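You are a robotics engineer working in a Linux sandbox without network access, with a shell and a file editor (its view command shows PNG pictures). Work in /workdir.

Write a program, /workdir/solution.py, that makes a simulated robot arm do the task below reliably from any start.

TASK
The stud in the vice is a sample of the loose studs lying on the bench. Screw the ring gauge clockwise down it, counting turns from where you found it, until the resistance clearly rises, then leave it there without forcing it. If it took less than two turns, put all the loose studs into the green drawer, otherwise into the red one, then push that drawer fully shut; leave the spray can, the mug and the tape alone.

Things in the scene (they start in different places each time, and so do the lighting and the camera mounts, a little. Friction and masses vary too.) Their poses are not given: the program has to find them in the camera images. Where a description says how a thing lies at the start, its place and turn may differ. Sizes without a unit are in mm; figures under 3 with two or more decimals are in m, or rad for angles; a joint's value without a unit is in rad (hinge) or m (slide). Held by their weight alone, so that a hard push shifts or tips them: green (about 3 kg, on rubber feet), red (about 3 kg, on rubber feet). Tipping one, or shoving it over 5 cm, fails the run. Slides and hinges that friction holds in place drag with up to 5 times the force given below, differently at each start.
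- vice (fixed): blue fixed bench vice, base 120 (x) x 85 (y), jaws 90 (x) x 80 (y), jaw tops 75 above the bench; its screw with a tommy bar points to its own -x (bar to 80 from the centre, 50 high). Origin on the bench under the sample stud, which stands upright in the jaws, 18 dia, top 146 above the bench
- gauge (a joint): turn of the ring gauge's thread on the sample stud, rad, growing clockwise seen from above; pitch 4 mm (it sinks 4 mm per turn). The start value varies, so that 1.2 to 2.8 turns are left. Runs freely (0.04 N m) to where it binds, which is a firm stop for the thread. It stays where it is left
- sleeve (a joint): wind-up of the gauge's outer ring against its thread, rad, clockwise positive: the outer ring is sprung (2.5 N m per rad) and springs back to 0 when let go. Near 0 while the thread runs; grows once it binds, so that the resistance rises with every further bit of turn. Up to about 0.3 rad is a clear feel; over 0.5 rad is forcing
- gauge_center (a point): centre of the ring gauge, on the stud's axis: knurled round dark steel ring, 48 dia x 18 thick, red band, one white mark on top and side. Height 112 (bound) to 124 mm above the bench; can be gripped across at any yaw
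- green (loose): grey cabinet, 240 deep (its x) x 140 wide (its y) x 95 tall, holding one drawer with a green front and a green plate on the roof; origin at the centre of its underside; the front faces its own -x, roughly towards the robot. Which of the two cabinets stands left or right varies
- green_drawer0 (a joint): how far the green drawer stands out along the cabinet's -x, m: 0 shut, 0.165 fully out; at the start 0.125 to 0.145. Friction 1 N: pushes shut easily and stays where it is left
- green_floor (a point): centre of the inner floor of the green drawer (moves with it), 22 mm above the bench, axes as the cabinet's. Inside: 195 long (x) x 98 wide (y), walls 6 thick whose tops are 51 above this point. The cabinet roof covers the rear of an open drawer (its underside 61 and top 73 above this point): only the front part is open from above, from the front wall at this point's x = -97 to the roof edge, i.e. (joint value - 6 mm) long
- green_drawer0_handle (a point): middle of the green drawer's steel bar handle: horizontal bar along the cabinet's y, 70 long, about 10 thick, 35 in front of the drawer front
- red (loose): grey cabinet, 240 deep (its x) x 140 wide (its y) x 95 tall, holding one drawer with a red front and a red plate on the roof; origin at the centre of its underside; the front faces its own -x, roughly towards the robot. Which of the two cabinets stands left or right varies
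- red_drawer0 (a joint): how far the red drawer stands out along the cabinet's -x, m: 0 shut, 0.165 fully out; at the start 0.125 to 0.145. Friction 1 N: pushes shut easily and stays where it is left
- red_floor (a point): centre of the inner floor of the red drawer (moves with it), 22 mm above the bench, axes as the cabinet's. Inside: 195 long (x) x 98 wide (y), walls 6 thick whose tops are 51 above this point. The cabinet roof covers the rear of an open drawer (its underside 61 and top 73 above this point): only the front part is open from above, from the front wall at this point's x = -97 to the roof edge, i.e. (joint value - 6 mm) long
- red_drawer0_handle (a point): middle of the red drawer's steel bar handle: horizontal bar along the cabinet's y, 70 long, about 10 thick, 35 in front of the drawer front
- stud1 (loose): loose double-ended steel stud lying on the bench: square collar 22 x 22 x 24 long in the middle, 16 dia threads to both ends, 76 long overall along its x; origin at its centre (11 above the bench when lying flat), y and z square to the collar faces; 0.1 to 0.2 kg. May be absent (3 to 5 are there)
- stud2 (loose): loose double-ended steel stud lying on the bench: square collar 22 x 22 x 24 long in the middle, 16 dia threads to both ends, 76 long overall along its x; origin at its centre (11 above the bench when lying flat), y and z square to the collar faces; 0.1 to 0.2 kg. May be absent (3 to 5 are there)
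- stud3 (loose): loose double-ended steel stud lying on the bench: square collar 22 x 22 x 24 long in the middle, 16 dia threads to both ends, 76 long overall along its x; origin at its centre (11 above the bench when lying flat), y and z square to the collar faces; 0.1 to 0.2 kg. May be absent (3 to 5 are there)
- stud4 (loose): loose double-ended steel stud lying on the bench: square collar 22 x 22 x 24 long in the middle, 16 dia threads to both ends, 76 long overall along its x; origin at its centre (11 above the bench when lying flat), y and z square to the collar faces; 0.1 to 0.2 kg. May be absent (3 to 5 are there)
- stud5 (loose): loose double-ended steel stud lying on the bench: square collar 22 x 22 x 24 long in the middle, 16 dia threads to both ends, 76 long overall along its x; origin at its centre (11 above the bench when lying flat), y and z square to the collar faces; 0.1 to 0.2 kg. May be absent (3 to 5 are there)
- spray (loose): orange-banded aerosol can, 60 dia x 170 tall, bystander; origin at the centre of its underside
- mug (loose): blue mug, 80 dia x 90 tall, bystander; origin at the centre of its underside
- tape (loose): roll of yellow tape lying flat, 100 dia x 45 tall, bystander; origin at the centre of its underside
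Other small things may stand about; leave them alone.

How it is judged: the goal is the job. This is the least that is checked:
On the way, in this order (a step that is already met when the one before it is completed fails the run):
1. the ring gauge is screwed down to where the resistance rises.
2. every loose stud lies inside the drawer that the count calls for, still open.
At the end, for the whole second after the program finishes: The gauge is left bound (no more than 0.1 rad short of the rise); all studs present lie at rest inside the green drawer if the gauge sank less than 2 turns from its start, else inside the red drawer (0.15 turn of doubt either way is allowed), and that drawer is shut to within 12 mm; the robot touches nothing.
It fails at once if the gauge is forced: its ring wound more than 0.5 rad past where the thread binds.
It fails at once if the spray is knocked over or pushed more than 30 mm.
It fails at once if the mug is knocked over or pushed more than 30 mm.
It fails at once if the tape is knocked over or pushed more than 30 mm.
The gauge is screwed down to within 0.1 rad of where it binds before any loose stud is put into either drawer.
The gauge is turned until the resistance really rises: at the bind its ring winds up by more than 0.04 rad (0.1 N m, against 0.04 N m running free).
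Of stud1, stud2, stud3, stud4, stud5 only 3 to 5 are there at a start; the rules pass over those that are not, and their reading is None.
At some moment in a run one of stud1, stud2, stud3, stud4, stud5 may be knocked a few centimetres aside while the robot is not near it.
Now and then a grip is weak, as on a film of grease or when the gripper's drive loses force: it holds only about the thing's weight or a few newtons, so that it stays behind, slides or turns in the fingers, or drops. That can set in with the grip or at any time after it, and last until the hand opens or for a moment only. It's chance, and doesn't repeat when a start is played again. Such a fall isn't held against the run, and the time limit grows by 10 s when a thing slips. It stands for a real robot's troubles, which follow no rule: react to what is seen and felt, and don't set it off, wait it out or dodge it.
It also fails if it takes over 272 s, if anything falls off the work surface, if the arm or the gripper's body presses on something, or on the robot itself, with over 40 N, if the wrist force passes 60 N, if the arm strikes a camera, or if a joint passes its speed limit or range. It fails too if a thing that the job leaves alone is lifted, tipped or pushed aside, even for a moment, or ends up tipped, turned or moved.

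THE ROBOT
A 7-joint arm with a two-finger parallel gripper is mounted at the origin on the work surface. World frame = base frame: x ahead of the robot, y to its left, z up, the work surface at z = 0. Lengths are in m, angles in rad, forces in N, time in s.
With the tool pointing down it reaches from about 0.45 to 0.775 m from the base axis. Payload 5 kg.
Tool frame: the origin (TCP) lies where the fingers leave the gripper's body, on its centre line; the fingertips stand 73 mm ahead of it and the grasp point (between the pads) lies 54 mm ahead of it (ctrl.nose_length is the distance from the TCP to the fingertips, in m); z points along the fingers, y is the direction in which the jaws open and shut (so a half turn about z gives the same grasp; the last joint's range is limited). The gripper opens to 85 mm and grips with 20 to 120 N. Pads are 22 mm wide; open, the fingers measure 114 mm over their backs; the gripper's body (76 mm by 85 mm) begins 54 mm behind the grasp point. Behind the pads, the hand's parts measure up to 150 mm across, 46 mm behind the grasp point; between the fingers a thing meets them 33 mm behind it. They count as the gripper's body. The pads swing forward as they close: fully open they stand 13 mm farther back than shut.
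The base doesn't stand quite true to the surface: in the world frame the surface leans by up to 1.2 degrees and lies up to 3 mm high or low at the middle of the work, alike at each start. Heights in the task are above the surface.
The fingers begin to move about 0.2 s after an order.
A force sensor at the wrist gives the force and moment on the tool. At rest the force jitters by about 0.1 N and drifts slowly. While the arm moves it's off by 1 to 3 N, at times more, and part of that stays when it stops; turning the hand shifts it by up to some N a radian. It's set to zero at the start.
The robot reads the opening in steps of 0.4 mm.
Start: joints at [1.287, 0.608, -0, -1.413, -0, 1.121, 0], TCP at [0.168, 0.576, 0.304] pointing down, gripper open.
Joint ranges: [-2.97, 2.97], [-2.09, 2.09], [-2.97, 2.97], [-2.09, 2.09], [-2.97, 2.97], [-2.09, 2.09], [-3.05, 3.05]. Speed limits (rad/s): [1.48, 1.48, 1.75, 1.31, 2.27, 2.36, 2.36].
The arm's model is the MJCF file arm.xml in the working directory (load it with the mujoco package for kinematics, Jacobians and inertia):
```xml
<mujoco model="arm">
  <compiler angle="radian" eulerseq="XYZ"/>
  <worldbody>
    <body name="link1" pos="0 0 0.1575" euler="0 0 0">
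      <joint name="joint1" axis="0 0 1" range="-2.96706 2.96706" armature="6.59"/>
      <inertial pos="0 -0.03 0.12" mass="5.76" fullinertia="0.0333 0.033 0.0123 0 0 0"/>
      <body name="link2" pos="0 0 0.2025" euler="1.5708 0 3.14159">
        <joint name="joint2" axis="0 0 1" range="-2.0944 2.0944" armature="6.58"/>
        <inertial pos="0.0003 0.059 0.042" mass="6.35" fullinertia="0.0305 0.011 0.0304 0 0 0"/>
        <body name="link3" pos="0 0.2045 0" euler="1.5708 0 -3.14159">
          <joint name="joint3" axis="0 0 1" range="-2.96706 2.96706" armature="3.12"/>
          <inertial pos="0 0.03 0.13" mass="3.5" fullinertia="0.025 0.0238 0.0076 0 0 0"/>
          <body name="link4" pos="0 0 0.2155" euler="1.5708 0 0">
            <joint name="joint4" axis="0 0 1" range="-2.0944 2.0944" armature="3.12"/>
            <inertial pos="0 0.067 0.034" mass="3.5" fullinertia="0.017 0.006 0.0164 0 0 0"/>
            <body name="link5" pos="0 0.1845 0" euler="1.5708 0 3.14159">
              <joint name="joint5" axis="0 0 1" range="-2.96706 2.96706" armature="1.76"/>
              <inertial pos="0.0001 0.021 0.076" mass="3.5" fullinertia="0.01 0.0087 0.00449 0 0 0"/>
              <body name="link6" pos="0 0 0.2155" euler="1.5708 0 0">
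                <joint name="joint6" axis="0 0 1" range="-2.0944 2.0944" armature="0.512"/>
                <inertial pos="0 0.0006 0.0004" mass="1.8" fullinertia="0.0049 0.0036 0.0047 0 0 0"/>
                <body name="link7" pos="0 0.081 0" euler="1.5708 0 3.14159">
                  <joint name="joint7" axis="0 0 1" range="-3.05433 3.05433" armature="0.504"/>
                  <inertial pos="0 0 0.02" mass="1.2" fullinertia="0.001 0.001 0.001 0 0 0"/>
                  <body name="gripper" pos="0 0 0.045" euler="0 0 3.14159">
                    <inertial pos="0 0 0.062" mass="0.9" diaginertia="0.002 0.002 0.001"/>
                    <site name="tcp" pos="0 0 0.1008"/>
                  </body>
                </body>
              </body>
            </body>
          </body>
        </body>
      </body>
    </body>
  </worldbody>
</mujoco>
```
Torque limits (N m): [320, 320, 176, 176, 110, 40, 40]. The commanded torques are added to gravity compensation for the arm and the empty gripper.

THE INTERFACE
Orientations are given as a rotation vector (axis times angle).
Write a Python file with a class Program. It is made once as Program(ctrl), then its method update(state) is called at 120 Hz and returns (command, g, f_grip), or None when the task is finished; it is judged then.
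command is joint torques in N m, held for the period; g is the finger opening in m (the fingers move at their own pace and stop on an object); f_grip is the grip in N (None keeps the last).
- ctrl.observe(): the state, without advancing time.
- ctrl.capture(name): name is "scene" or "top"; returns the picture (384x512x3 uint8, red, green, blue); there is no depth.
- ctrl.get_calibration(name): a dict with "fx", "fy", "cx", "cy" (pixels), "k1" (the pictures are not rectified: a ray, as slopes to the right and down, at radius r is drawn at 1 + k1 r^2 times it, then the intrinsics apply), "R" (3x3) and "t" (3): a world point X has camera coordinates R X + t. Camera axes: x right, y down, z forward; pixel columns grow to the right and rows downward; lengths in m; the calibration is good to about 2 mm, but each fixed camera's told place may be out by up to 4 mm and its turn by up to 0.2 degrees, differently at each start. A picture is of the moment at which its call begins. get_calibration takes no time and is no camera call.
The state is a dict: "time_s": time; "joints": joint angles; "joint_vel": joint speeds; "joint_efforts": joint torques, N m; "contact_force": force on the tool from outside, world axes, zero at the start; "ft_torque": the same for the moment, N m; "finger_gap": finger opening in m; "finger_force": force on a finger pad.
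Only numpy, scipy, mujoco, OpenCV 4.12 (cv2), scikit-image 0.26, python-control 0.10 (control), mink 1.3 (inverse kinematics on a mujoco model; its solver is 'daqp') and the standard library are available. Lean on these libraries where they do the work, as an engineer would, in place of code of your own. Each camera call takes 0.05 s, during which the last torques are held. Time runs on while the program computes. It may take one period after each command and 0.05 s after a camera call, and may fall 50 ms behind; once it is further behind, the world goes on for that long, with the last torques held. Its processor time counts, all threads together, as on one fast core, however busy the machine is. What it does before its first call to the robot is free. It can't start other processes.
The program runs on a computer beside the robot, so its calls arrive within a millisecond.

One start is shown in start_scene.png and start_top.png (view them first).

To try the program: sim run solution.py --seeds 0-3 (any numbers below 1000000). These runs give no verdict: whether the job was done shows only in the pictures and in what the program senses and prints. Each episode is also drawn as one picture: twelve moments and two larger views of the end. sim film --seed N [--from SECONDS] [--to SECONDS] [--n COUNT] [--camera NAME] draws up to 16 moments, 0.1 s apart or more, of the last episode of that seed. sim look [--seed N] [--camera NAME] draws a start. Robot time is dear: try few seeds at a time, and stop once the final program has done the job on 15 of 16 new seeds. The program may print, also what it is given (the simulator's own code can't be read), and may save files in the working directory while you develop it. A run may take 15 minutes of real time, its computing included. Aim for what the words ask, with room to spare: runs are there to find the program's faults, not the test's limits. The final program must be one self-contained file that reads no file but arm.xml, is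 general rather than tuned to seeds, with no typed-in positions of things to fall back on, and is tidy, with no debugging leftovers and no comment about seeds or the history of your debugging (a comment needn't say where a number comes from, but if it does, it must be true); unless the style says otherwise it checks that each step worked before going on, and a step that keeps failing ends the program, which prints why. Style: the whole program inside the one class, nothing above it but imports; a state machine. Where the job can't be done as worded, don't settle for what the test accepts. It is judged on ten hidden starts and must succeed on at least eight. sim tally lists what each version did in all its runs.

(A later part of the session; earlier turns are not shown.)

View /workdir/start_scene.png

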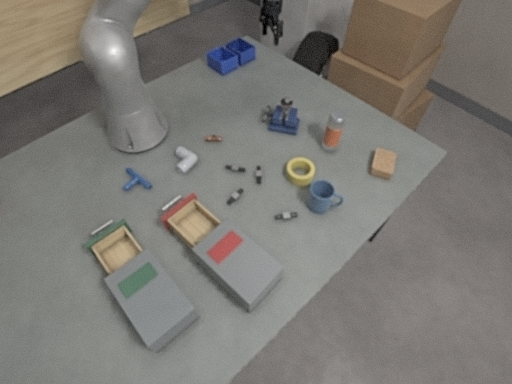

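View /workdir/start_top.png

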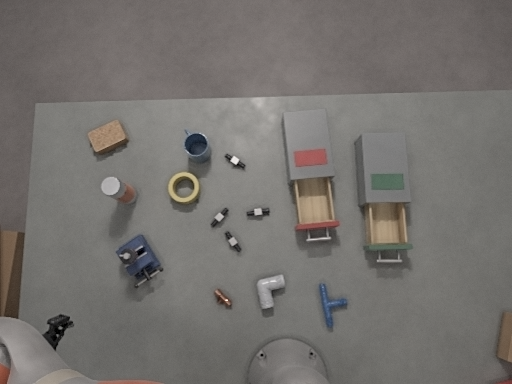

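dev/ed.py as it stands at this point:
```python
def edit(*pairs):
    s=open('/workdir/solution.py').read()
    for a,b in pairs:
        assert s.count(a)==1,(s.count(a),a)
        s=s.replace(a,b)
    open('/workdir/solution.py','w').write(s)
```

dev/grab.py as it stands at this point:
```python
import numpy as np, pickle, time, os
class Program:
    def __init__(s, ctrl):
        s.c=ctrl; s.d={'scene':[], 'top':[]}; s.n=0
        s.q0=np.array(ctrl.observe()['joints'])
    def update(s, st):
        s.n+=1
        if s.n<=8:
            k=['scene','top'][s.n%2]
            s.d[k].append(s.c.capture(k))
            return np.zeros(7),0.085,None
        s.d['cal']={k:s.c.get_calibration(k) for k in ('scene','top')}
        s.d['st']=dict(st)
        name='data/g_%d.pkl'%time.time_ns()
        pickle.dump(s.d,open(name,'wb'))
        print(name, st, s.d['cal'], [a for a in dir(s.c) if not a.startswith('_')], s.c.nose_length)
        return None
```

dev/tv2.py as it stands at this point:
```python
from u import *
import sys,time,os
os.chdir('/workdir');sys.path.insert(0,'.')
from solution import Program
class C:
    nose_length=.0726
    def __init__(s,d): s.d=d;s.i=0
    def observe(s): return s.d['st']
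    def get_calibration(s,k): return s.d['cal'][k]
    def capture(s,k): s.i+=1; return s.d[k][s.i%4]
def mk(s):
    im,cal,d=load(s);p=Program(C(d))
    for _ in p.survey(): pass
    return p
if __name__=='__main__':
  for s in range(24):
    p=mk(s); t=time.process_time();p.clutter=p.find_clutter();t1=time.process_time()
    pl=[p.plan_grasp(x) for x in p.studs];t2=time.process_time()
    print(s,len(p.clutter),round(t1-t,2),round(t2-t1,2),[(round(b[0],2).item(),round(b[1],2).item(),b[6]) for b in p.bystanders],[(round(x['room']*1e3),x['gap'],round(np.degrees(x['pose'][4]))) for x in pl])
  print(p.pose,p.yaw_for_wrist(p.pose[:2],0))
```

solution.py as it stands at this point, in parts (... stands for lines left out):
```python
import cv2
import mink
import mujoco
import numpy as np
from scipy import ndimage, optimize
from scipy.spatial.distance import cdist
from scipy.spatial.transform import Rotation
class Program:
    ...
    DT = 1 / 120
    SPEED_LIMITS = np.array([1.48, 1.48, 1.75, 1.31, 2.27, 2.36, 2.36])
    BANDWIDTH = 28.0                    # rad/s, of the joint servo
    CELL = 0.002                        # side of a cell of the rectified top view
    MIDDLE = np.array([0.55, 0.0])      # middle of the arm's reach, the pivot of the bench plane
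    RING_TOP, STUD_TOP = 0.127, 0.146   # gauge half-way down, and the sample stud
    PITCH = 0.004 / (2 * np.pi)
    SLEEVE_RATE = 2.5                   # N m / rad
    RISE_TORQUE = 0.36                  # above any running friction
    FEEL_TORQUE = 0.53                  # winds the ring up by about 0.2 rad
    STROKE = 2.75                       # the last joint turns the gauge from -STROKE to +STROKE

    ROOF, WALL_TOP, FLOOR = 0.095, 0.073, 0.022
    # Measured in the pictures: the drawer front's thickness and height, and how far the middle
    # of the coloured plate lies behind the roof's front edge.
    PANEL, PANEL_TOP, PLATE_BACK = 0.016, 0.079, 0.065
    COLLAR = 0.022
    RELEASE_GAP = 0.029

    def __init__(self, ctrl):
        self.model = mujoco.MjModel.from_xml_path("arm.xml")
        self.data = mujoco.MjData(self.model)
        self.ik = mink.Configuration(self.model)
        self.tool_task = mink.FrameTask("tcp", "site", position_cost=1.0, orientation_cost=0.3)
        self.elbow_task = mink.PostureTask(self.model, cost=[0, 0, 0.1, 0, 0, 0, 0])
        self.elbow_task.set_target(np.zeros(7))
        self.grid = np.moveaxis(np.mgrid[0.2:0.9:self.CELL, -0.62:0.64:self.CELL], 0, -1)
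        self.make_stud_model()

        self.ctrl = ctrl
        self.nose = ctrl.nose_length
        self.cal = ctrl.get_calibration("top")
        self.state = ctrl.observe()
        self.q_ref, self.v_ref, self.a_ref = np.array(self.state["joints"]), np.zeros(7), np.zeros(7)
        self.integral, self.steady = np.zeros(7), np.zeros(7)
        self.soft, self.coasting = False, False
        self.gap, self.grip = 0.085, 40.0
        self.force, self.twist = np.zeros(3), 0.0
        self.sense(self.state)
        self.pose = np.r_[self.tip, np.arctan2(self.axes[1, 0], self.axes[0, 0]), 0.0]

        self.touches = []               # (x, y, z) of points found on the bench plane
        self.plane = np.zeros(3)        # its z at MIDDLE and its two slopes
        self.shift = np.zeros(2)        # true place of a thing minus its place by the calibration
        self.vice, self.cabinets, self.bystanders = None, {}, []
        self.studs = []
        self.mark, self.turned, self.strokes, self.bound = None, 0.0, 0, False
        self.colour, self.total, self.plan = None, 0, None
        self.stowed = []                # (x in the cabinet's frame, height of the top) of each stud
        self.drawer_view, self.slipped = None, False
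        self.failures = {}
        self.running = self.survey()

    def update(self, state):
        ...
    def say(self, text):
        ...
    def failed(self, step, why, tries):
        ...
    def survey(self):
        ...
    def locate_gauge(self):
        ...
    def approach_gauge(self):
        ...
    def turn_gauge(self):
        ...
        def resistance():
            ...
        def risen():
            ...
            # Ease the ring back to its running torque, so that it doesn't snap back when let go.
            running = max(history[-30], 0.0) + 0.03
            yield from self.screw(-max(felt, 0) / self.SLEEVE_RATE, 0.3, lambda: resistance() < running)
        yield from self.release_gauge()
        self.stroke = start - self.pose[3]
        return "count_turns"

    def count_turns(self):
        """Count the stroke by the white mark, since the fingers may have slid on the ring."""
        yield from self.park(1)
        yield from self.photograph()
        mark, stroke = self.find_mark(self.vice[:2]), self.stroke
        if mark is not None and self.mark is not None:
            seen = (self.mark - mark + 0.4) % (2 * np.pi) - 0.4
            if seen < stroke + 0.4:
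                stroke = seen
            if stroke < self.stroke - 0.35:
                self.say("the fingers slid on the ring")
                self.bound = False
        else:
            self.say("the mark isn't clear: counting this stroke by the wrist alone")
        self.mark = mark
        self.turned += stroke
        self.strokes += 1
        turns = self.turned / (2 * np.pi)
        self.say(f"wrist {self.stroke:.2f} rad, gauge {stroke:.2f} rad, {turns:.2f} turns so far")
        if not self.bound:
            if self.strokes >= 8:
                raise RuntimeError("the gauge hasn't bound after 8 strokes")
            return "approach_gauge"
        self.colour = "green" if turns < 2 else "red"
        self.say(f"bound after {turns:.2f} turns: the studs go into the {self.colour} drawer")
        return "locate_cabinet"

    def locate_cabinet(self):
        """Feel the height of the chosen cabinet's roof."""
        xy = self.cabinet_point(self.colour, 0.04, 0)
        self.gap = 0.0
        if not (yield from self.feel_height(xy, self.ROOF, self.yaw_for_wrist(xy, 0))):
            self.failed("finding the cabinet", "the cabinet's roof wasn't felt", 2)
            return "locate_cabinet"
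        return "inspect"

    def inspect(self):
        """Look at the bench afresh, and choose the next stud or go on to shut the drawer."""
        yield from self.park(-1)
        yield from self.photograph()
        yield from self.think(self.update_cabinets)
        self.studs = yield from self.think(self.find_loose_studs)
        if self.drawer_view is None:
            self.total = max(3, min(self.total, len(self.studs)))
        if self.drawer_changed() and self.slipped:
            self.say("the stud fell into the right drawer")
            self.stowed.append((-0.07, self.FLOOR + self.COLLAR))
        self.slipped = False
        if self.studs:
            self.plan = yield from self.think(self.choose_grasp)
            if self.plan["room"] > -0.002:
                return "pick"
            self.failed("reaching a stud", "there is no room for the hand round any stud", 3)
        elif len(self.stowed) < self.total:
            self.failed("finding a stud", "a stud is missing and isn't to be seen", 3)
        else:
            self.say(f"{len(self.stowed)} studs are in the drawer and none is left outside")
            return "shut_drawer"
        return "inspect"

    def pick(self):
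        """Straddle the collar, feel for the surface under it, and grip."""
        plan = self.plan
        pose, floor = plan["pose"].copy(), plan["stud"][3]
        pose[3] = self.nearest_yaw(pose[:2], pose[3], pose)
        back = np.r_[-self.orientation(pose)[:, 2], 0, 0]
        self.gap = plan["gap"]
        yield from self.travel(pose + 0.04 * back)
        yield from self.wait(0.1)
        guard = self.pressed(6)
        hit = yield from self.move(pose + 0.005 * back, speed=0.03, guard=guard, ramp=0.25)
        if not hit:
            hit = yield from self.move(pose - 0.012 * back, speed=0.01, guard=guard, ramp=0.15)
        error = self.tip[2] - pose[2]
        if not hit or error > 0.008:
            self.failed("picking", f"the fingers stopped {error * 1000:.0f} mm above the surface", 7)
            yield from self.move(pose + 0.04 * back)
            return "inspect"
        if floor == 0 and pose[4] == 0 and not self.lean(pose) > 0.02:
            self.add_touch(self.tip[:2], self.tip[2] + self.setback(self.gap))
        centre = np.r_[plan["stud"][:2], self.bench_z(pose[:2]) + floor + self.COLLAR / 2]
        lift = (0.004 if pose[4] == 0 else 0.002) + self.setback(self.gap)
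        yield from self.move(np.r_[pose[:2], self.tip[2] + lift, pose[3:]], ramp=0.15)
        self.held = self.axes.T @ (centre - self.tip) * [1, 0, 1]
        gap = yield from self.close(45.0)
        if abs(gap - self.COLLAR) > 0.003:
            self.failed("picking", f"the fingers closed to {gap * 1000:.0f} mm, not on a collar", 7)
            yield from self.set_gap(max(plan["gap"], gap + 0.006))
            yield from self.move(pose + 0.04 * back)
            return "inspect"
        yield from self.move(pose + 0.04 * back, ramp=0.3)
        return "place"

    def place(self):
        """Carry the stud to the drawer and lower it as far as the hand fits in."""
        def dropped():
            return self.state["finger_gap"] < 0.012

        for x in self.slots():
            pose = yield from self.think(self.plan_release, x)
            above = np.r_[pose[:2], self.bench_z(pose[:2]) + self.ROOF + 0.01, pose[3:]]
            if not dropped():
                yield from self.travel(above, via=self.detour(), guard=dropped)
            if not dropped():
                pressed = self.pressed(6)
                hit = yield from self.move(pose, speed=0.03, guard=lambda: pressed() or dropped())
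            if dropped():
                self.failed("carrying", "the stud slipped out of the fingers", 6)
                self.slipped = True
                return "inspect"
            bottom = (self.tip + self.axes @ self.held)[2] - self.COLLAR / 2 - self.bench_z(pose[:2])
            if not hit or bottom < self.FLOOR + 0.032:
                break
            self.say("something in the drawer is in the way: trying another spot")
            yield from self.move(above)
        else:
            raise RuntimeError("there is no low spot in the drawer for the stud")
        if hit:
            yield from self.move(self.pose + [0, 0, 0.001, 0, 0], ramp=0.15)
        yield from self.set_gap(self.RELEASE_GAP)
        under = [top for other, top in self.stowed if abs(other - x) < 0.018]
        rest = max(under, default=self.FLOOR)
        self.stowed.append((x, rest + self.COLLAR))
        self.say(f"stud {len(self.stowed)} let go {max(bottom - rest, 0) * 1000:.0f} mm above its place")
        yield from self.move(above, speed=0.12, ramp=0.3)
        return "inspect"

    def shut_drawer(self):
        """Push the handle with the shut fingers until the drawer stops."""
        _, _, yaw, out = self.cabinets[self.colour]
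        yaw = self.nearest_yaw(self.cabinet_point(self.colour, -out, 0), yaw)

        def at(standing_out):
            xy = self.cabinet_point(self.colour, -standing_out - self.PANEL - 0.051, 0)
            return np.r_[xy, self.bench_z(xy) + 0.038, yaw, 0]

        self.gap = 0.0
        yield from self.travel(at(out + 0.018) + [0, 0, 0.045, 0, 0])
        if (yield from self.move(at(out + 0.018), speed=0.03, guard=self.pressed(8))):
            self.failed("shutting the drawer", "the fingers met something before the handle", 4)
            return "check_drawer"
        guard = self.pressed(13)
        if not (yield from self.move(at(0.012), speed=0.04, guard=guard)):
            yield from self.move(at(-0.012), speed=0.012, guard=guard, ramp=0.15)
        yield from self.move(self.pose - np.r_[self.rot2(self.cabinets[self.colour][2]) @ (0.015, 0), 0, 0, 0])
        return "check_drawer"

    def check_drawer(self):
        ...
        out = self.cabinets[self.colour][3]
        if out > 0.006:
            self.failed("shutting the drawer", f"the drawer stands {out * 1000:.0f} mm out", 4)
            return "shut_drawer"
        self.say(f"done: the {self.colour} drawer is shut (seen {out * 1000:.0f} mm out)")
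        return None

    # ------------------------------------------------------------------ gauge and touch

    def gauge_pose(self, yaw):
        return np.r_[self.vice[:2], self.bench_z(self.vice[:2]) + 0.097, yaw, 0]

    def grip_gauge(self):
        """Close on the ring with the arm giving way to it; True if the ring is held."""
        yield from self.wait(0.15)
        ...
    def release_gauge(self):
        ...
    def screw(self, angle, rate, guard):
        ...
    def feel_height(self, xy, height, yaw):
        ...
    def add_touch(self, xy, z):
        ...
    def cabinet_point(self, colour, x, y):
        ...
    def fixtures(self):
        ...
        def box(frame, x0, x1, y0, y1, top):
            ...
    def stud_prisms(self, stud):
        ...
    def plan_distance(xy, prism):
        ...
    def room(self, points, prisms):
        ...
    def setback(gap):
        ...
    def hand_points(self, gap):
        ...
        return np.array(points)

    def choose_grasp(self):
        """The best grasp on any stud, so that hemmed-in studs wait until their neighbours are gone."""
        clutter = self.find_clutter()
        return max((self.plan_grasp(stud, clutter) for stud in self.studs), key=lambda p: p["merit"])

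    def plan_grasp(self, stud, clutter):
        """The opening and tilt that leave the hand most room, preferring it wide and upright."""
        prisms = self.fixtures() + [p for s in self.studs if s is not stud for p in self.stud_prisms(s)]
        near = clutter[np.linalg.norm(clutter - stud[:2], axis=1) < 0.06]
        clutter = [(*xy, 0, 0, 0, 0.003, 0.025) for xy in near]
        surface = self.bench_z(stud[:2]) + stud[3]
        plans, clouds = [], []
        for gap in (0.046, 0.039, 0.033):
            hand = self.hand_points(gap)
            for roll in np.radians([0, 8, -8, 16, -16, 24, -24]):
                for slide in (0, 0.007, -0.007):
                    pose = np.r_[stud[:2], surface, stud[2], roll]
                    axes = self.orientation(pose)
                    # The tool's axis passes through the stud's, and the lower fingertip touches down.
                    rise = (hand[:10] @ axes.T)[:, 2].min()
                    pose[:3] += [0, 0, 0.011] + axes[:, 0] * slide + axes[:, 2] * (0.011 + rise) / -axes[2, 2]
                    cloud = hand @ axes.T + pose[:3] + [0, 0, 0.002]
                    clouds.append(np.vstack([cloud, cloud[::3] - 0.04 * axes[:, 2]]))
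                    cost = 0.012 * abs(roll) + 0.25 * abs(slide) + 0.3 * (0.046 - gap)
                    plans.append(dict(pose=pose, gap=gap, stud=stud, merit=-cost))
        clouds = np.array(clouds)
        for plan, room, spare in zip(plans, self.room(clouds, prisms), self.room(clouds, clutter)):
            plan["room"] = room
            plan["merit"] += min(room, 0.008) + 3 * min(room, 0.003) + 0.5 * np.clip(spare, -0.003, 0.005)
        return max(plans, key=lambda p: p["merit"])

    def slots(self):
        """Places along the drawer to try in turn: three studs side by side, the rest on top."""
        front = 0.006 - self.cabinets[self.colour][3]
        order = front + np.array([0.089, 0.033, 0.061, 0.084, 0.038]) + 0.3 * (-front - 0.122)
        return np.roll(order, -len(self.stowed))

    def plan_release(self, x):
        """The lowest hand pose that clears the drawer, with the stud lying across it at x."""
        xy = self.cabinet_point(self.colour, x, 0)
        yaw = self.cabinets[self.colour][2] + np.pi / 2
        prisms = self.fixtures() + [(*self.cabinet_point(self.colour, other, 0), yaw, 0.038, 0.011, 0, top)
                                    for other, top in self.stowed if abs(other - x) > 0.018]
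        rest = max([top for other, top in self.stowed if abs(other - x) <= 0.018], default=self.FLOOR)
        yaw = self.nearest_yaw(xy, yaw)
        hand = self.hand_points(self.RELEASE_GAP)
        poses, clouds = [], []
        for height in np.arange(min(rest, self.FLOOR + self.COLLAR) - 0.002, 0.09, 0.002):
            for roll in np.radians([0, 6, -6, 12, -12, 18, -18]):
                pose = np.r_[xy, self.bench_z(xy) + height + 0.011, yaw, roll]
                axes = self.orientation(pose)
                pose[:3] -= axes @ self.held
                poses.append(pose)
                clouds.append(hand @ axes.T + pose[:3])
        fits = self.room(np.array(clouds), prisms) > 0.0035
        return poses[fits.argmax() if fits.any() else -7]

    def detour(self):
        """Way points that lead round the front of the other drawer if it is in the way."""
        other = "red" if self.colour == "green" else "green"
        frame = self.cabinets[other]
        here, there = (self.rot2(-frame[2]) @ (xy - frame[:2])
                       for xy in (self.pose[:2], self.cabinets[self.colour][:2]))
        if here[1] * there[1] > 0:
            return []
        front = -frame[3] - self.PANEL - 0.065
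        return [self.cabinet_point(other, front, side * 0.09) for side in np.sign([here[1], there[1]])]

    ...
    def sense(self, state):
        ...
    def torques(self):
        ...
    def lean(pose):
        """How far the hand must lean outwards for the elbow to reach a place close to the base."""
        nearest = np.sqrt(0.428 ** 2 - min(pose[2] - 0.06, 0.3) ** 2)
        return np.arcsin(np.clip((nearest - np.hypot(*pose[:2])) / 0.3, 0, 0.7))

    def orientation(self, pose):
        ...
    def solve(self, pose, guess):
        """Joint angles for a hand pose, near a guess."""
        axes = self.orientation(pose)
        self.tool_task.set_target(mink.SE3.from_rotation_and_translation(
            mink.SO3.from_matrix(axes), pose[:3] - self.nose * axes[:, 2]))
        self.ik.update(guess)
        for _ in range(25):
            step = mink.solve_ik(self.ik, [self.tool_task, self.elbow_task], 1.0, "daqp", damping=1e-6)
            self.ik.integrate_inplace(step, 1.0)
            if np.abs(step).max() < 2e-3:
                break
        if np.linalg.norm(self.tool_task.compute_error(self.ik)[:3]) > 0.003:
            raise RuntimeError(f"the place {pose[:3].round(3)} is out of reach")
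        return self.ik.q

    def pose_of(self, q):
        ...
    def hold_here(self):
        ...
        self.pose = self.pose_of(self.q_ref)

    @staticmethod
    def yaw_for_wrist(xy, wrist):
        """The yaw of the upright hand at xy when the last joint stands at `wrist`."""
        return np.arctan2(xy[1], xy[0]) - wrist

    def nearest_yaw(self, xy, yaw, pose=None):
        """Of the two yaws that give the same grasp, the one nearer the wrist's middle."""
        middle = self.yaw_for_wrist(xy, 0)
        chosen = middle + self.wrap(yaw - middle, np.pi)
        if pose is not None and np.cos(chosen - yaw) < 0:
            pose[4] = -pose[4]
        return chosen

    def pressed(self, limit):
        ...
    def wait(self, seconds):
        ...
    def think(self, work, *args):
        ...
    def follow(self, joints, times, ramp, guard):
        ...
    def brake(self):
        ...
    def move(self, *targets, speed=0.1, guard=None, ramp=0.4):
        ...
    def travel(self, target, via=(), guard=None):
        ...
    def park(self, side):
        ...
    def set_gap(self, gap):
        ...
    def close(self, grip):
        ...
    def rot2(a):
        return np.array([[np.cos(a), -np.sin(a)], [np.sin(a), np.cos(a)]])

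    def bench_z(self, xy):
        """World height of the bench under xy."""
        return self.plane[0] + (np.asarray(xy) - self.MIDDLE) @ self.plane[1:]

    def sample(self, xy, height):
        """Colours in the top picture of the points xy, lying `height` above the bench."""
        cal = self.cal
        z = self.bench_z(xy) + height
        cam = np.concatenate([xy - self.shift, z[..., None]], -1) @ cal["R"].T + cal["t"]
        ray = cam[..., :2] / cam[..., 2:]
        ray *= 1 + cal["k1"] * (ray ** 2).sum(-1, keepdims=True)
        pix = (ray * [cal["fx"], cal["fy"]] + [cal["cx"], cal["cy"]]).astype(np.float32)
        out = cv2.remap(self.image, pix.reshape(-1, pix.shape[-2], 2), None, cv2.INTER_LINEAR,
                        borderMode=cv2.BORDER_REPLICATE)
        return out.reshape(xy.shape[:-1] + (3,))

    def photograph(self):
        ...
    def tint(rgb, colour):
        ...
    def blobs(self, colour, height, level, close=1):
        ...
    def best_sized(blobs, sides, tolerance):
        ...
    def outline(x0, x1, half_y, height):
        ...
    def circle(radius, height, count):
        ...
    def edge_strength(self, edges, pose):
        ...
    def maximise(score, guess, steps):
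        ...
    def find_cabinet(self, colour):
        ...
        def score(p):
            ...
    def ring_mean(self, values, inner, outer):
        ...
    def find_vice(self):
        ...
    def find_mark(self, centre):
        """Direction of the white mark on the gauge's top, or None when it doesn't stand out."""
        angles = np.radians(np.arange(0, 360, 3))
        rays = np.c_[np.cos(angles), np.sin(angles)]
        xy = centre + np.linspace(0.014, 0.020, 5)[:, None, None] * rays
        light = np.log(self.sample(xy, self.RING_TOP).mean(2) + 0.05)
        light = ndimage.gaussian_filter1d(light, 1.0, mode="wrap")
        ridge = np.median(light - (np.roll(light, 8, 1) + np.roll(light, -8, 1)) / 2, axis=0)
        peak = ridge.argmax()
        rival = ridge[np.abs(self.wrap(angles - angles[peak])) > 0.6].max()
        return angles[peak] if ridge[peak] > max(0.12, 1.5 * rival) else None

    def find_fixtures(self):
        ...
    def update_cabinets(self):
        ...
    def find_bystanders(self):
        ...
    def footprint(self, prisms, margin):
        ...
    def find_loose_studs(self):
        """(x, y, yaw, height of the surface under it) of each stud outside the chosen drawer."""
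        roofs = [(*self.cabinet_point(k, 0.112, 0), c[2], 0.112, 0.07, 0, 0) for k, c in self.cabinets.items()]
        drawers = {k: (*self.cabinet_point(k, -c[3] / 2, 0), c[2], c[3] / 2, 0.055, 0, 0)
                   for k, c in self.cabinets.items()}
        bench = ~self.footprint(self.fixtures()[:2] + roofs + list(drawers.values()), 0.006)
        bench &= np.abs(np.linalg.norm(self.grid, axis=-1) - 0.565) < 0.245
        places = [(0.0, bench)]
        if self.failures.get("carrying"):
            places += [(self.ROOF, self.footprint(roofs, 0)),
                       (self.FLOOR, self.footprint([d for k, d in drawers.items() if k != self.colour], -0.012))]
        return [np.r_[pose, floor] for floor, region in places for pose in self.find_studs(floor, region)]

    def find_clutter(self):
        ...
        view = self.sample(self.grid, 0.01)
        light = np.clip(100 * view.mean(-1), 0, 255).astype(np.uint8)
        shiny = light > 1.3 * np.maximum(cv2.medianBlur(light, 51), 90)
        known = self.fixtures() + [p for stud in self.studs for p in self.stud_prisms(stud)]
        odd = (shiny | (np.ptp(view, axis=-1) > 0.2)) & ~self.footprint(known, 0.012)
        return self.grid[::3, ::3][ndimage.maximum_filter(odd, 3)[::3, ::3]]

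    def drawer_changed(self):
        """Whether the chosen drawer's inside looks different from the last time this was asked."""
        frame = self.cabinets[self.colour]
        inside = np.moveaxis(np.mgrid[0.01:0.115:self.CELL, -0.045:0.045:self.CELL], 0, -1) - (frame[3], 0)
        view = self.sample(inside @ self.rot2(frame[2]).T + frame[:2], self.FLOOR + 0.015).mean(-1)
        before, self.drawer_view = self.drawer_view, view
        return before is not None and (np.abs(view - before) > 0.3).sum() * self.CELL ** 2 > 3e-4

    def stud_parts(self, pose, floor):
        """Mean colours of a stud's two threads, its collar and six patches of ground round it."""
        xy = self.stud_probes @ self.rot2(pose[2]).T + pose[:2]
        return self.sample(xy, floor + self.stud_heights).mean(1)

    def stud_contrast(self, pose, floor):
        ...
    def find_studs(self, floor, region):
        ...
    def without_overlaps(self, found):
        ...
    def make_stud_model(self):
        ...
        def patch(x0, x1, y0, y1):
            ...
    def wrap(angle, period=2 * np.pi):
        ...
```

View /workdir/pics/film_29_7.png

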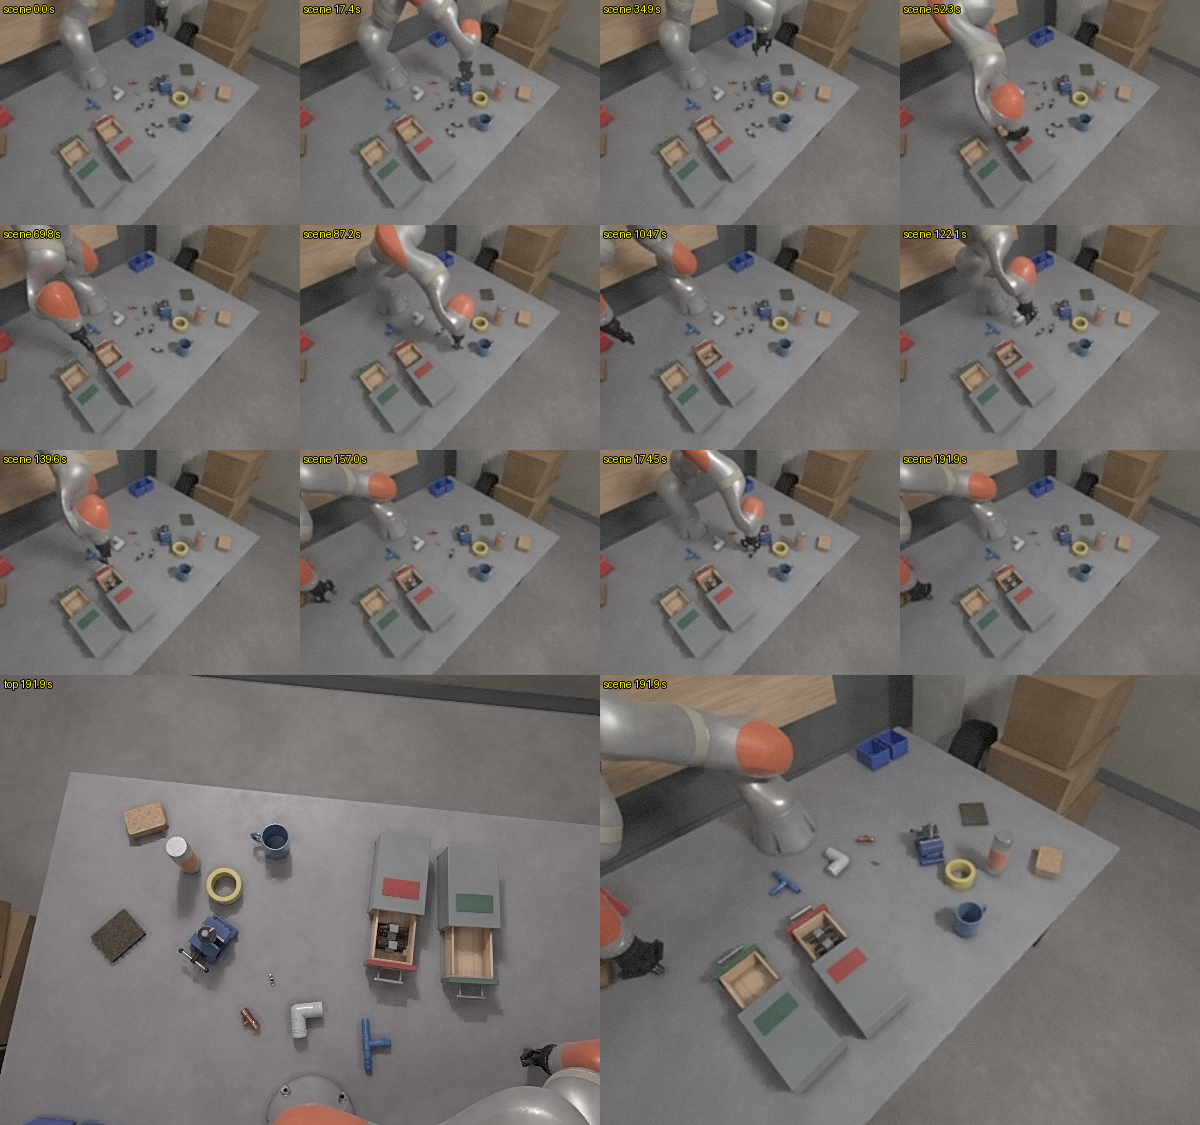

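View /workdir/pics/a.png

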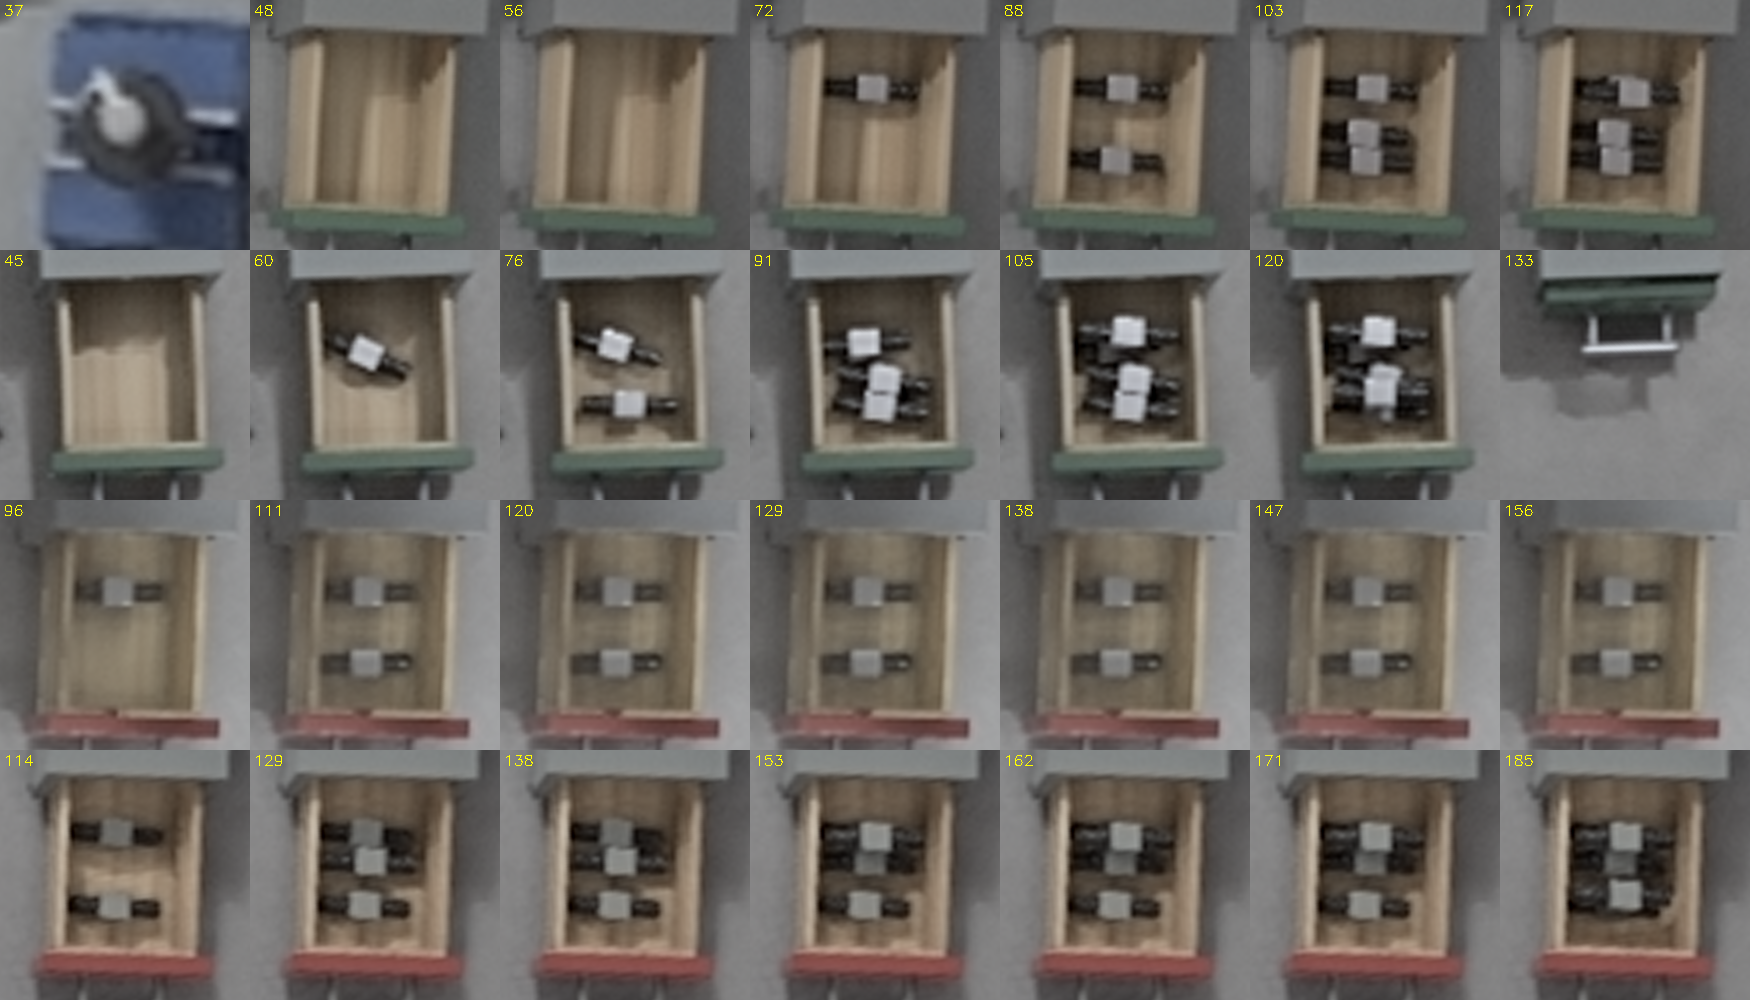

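```bash
cd /workdir/dev; python - <<'E'
from ed import edit
s=open('../solution.py').read()
def between(a,b): return s[s.index(a):s.index(b)]
edit(
(between('    def count_turns','    def locate_cabinet'),'''    def count_turns(self):
        """Count the stroke by the white mark, since the fingers may have slid on the ring."""
        yield from self.park(1)
        yield from self.photograph()
        self.turned += self.stroke
        self.unchecked += self.stroke
        mark = self.find_mark(self.vice[:2])
        if mark is None:
            self.say("the mark isn't clear: counting by the wrist for now")
        else:
            slid = 0.0 if self.mark is None else (mark - self.mark + self.unchecked + 0.4) % (2 * np.pi) - 0.4
            if slid < self.unchecked + 0.4:
                self.turned -= slid
                self.mark, self.unchecked = mark, 0.0
            if slid > 0.35:
                self.say(f"the mark lags {slid:.2f} rad behind the wrist: the fingers slid on the ring")
                self.bound = False
        self.strokes += 1
        turns = self.turned / (2 * np.pi)
        self.say(f"stroke {self.strokes}: {turns:.2f} turns so far")
        if not self.bound:
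            if self.strokes >= 8:
                raise RuntimeError("the gauge hasn't bound after 8 strokes")
            return "approach_gauge"
        self.colour = "green" if turns < 2 else "red"
        self.say(f"bound after {turns:.2f} turns: the studs go into the {self.colour} drawer")
        return "locate_cabinet"

'''),
(between('    def inspect','    def shut_drawer'),'''    def inspect(self):
        """See how the last try ended, then choose the next stud or go on to shut the drawer."""
        yield from self.park(-1)
        image_before, count_before = self.image, len(self.studs)
        yield from self.photograph()
        yield from self.think(self.update_cabinets)
        self.studs = yield from self.think(self.find_loose_studs)
        if self.outcome == "start":
            self.total = max(3, min(self.total, len(self.studs)))
        elif self.outcome == "dropped":
            if len(self.studs) < count_before and self.drawer_differs(image_before):
                self.say("the stud fell into the right drawer")
                self.stow(self.slot)
        elif self.outcome == "released":
            if len(self.studs) < count_before or self.drawer_differs(image_before):
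                self.stow(self.slot)
            else:
                self.failed("placing", "the stud didn't arrive in the drawer", 4)
        self.outcome = None
        if self.studs:
            self.plan = yield from self.think(self.choose_grasp)
            if self.plan["room"] > -0.002:
                return "pick"
            self.failed("reaching a stud", "there is no room for the hand round any stud", 3)
        elif len(self.stowed) < self.total:
            self.failed("finding a stud", "a stud is missing and isn't to be seen", 4)
        else:
            self.say(f"{len(self.stowed)} studs are in the drawer and none is left outside")
            return "shut_drawer"
        return "inspect"

    def pick(self):
        """Straddle the stud, feel for the surface under it, and grip."""
        plan = self.plan
        stud, pose = plan["stud"], plan["pose"]
        back = np.r_[-self.orientation(pose)[:, 2], 0, 0]
        above = pose + 0.04 * back
        self.gap = plan["gap"]
        yield from self.travel(above)
        yield from self.wait(0.1)
        guard = self.pressed(6)
        hit = yield from self.move(pose + 0.005 * back, speed=0.03, guard=guard, ramp=0.25)
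        if not hit:
            hit = yield from self.move(pose - 0.012 * back, speed=0.01, guard=guard, ramp=0.15)
        error = self.tip[2] - pose[2]
        if not hit or error > 0.007:
            return (yield from self.abandon_pick(above, f"the fingers stopped {error * 1000:.0f} mm up"))
        if stud[3] == 0 and back[2] > 0.9995 and abs(error) < 0.003:
            self.add_touch(self.tip[:2], self.tip[2] + self.setback(self.gap))
        lift = (0.004 if pose[4] == 0 else 0.002) + self.setback(self.gap)
        yield from self.move(np.r_[pose[:2], self.tip[2] + lift, pose[3:]], ramp=0.15)
        centre = np.r_[stud[:2], self.bench_z(stud[:2]) + stud[3] + self.COLLAR / 2]
        self.held = self.axes.T @ (centre - self.tip) * [1, 0, 1]
        gap = yield from self.close(45.0)
        if not plan["width"] - 0.003 < gap < self.COLLAR + 0.003:
            if gap < 0.005:
                self.empty_spots.append(stud[:2])
            yield from self.set_gap(max(plan["gap"], gap + 0.006))
            return (yield from self.abandon_pick(above, f"the fingers closed to {gap * 1000:.0f} mm"))
        yield from self.move(above, ramp=0.3)
        return "place"

    def abandon_pick(self, above, why):
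        self.failed_grasps.append(self.plan["pose"])
        yield from self.move(above)
        self.failed("picking", f"{why}: the stud isn't as it was seen", 8)
        return "inspect"

    def place(self):
        """Carry the stud to the drawer and lower it as far as the hand fits in."""
        for self.slot in self.slots():
            pose = yield from self.think(self.plan_release, self.slot)
            above = np.r_[pose[:2], self.bench_z(pose[:2]) + self.ROOF + 0.01, pose[3:]]
            if not self.dropped():
                yield from self.travel(above, via=self.detour(self.pose[:2], pose[:2]), guard=self.dropped)
            hit = yield from self.lower(pose)
            if self.dropped():
                return self.note_drop()
            bottom = (self.tip + self.axes @ self.held)[2] - self.COLLAR / 2 - self.bench_z(pose[:2])
            if not hit or bottom < self.FLOOR + 0.032:
                yield from self.set_gap(self.RELEASE_GAP)
                fall = max(bottom - self.pile_height(self.slot), 0)
                self.say(f"let go of a stud about {fall * 1000:.0f} mm above its place")
                self.outcome = "released"
                yield from self.move(above, speed=0.12, ramp=0.3)
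                return "inspect"
            yield from self.move(above)
            if bottom > self.WALL_TOP - 0.006:
                break
        self.failed("placing", "the stud meets something too high up in the drawer", 4)
        return "put_back"

    def put_back(self):
        """Lay the stud down where it was taken from, to grip it afresh."""
        pose = self.plan["pose"]
        above = pose - 0.06 * np.r_[self.orientation(pose)[:, 2], 0, 0]
        yield from self.travel(above, via=self.detour(self.pose[:2], pose[:2]), guard=self.dropped)
        yield from self.lower(pose)
        if self.dropped():
            return self.note_drop()
        yield from self.set_gap(self.plan["gap"])
        yield from self.move(above)
        return "inspect"

'''),
('''    # ------------------------------------------------------------------ gauge and touch
''','''    # ------------------------------------------------------------------ handling

    def dropped(self):
        return self.state["finger_gap"] < 0.012

    def note_drop(self):
        self.failed("carrying", "the stud slipped out of the fingers", 6)
        self.outcome = "dropped"
        return "inspect"

    def lower(self, pose):
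        """Bring the held stud down slowly; True if it met something on the way."""
        if self.dropped():
            return False
        pressed = self.pressed(6)
        hit = yield from self.move(pose, speed=0.03, guard=lambda: pressed() or self.dropped())
        if hit:
            yield from self.move(self.pose + [0, 0, 0.001, 0, 0], ramp=0.15)
        return hit

    def pile_height(self, x):
        return max([top for other, top in self.stowed if abs(other - x) < 0.018], default=self.FLOOR)

    def stow(self, x):
        self.stowed.append((x, min(self.pile_height(x), self.FLOOR + self.COLLAR) + self.COLLAR))
'''),
(between('    def plan_grasp','    def slots'),'''    def plan_grasp(self, stud, clutter):
        """The grasp with room for the hand; wide open, upright and on the collar if possible."""
        prisms = self.fixtures() + [p for s in self.studs if s is not stud for p in self.stud_prisms(s)]
        near = clutter[np.linalg.norm(clutter - stud[:2], axis=1) < 0.06]
        clutter = [(*xy, 0, 0, 0, 0.003, 0.025) for xy in near[::1 + len(near) // 30]]
        surface = self.bench_z(stud[:2]) + stud[3]
        yaw = self.nearest_yaw(stud[:2], stud[2])
        hands = {gap: self.hand_points(gap) for gap in (0.046, 0.039, 0.033)}
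        plans, clouds = [], []
        for roll in np.radians([0, 8, -8, 16, -16, 24, -24]):
            axes = self.orientation(np.r_[stud[:2], surface, yaw, roll])
            for gap, hand in hands.items():
                hand = hand @ axes.T
                # The tool's axis passes through the stud's, and the lower fingertip touches down.
                depth = (self.COLLAR / 2 + hand[:, 2].min()) / -axes[2, 2]
                for slide in (0, 0.007, -0.007, 0.027, -0.027):
                    tip = (np.r_[stud[:2], surface + self.COLLAR / 2] + depth * axes[:, 2]
                           + slide * np.r_[np.cos(yaw), np.sin(yaw), 0])
                    pose = np.r_[tip, yaw, roll]
                    cloud = hand + tip + [0, 0, 0.002]
                    clouds.append(np.vstack([cloud, cloud[::3] - 0.04 * axes[:, 2]]))
                    misses = sum(np.abs(pose - p)[[0, 1, 4]].max() < 0.005 for p in self.failed_grasps)
                    cost = 0.012 * abs(roll) + 0.35 * abs(slide) + 0.3 * (0.046 - gap) + 0.003 * misses
                    plans.append(dict(stud=stud, pose=pose, gap=gap, merit=-cost,
                                      width=self.COLLAR if abs(slide) < 0.02 else self.THREAD))
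        clouds = np.array(clouds)
        for plan, room, spare in zip(plans, self.room(clouds, prisms), self.room(clouds[:, :80], clutter)):
            plan["room"] = room
            plan["merit"] += min(room, 0.008) + 3 * min(room, 0.003) + 0.5 * np.clip(spare, -0.003, 0.005)
        return max(plans, key=lambda p: p["merit"])

'''),
('    COLLAR = 0.022\n','    COLLAR, THREAD = 0.022, 0.016\n'),
('''if abs(other - x) > 0.018]
        rest = max([top for other, top in self.stowed if abs(other - x) <= 0.018], default=self.FLOOR)
''','''if abs(other - x) >= 0.018]
        lowest = min(self.pile_height(x), self.FLOOR + self.COLLAR) - 0.002
'''),
('np.arange(min(rest, self.FLOOR + self.COLLAR) - 0.002, 0.09, 0.002)','np.arange(lowest, 0.09, 0.002)'),
('height + 0.011, yaw, roll]','height + self.COLLAR / 2, yaw, roll]'),
('def detour(self):','def detour(self, start, end):'),
('''(self.rot2(-frame[2]) @ (xy - frame[:2])
                       for xy in (self.pose[:2], self.cabinets[self.colour][:2]))
        if here[1] * there[1] > 0:''','''(self.rot2(-frame[2]) @ (xy - frame[:2]) for xy in (start, end))
        if here[1] * there[1] > 0 or min(abs(here[1]), abs(there[1])) < 0.07:'''),
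('''    def nearest_yaw(self, xy, yaw, pose=None):''','''    def nearest_yaw(self, xy, yaw):'''),
('''        chosen = middle + self.wrap(yaw - middle, np.pi)
        if pose is not None and np.cos(chosen - yaw) < 0:
            pose[4] = -pose[4]
        return chosen
''','''        return middle + self.wrap(yaw - middle, np.pi)
'''),
('''        nearest = np.sqrt(0.428 ** 2 - min(pose[2] - 0.06, 0.3) ** 2)
        return np.arcsin(np.clip((nearest - np.hypot(*pose[:2])) / 0.3, 0, 0.7))''',
'''        x, y, z, yaw, roll = pose
        hand, shoulder, folded = 0.3, 0.36, 0.428   # wrist to fingertips; height; shoulder to wrist
        wrist = np.hypot(x + hand * np.sin(roll) * np.sin(yaw), y - hand * np.sin(roll) * np.cos(yaw))
        nearest = np.sqrt(folded ** 2 - min(z + hand - shoulder, 0.3) ** 2)
        return np.arcsin(np.clip((nearest - wrist) / hand, 0, 0.7))'''),
('''self.elbow_task = mink.PostureTask(self.model, cost=[0, 0, 0.1, 0, 0, 0, 0])
        self.elbow_task.set''','''self.posture_task = mink.PostureTask(self.model, cost=[0, 0, 0.008, 0, 0.004, 0, 0])
        self.posture_task.set'''),
('self.elbow_task], 1.0','self.posture_task], 1.0'),
(between('        self.mark, self.turned, self.strokes','        self.failures = {}'),'''        self.image = None
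        self.mark = None                # direction of the white mark when it was last seen
        self.turned, self.unchecked = 0.0, 0.0  # the gauge's turn in all, and the wrist's since then
        self.stroke, self.strokes, self.bound = 0.0, 0, False
        self.free_twist = 0.0           # moment reading just before the gauge is gripped
        self.colour, self.total = None, 0
        self.plan, self.held, self.slot = None, None, None
        self.outcome = "start"          # how the last stud left the hand
        self.stowed = []                # (x in the cabinet's frame, height of the top) of each stud
        self.failed_grasps, self.empty_spots = [], []
'''),
(between('    def drawer_changed','    def stud_parts'),'''    def drawer_differs(self, older):
        """Whether the chosen drawer's inside has changed since an older picture."""
        frame = self.cabinets[self.colour]
        inside = np.moveaxis(np.mgrid[0.01:0.115:self.CELL, -0.045:0.045:self.CELL], 0, -1) - (frame[3], 0)
        xy = inside @ self.rot2(frame[2]).T + frame[:2]
        now, then = (self.sample(xy, self.FLOOR + 0.015, image) + 0.05 for image in (self.image, older))
        return (np.abs(np.log(now / then)).max(-1) > 0.22).sum() * self.CELL ** 2 > 2e-4

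'''),
('def sample(self, xy, height):','def sample(self, xy, height, image=None):'),
('''        out = cv2.remap(self.image, pix''','''        image = self.image if image is None else image
        out = cv2.remap(image, pix'''),
('ridge[peak] > max(0.12, 1.5 * rival)','ridge[peak] > max(0.25, 1.6 * rival)'),
('''        bench = ~self.footprint(self.fixtures()[:2] + roofs + list(drawers.values()), 0.006)
''','''        camera = -self.cal["R"].T @ self.cal["t"]
        behind_hand = camera + (self.tip - camera) * camera[2] / (camera[2] - self.tip[2] - 0.06)
        hidden = [(*behind_hand[:2], 0, 0, 0, 0.14, 0), *self.fixtures()[:2], *roofs, *drawers.values()]
        hidden += [(*a, 0, 0, 0, 0.004, 0) for i, a in enumerate(self.empty_spots)
                   for b in self.empty_spots[:i] if np.linalg.norm(a - b) < 0.01]
        bench = ~self.footprint(hidden, 0.006)
'''),
('''of each stud outside the chosen drawer."""''','''of each stud outside the chosen drawer.

        A spot where the fingers have twice closed on nothing only looks like a stud.
        """'''),
)
E
cat > tk.py <<'E'
from tv2 import *
import io,contextlib
rng=np.random.default_rng(0)
def run(p,g):
    Q=[]
    for _ in g:
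        Q.append(p.q_ref); p.state=dict(p.state,joints=p.q_ref)
    p.sense(p.state)
    return np.array(Q)
worst=np.zeros(7);n=0
for s in range(24):
    p=mk(s);p.colour=['red','green'][s%2];p.bound=True;p.held=np.array([0,0,-.007])
    run(p,p.park(-1))
    for k in range(5):
        r=rng.uniform(.36,.77);a=rng.uniform(-.1,.75);xy=r*np.array([np.cos(a),np.sin(a)])
        pose=np.r_[xy,0.003,p.nearest_yaw(xy,rng.uniform(0,7)),np.radians(rng.choice([0,16,-16,24,-24]))]
        try:
            Q=[run(p,p.travel(pose+[0,0,.04,0,0])),run(p,p.move(pose))]
            e=np.linalg.norm(p.tip-pose[:3]);eo=np.abs(p.axes-p.orientation(pose)).max()
            x=p.slots()[0];rel=p.plan_release(x)
            Q+=[run(p,p.travel(np.r_[rel[:2],.105,rel[3:]],via=p.detour(p.pose[:2],rel[:2]))),run(p,p.move(rel))];p.stow(x)
            Q+=[run(p,p.park(-1))]
            Q=np.abs(np.vstack(Q)).max(0);worst=np.maximum(worst,Q)
            if e>5e-4 or eo>.01 or Q[6]>2.6 or Q[4]>1.3: print(s,pose.round(2),e,eo,Q.round(2))
        except RuntimeError as ex: print(s,pose.round(2),ex);p.pose=p.pose_of(p.q_ref)
print(worst)
E
python tk.py | grep -v found; sed -i 's/p.clutter=p.find_clutter()/cl=p.find_clutter()/; s/p.plan_grasp(x)/p.plan_grasp(x,cl)/' tv2.py; python tv2.py | grep -v found | sed 's/\[(0[^]]*\]//'
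```

```bash
cd /workdir; sim run dev/grab.py --seeds 24-59 | grep -E "^seed.*ran|data/" | cut -c1-40 | paste - - | sed -E 's/seed ([0-9]+):.*(data\/g_[0-9]+.pkl).*/mv \2 data\/s\1.pkl/' | sh; ls data | grep -c '^s'
```

```text
4 [ 0.58  0.5   0.    0.08 -0.42] the place [0.576 0.475 0.205] is out of reach
17 [0.75 0.15 0.   1.2  0.28] the place [0.754 0.151 0.13 ] is out of reach
20 [0.74 0.02 0.   0.99 0.42] the place [0.738 0.022 0.13 ] is out of reach
[1.13315231 1.61685595 0.36631792 2.07441347 0.65294962 2.05176319
 1.57015974]
Traceback (most recent call last):
  File "/workdir/dev/tv2.py", line 19, in <module>
    print(s,len(p.clutter),round(t1-t,2),round(t2-t1,2),[(round(b[0],2).item(),round(b[1],2).item(),b[6]) for b in p.bystanders],[(round(x['room']*1e3),x['gap'],round(np.degrees(x['pose'][4]))) for x in pl])
                ^^^^^^^^^
AttributeError: 'Program' object has no attribute 'clutter'
```

```text
60
```

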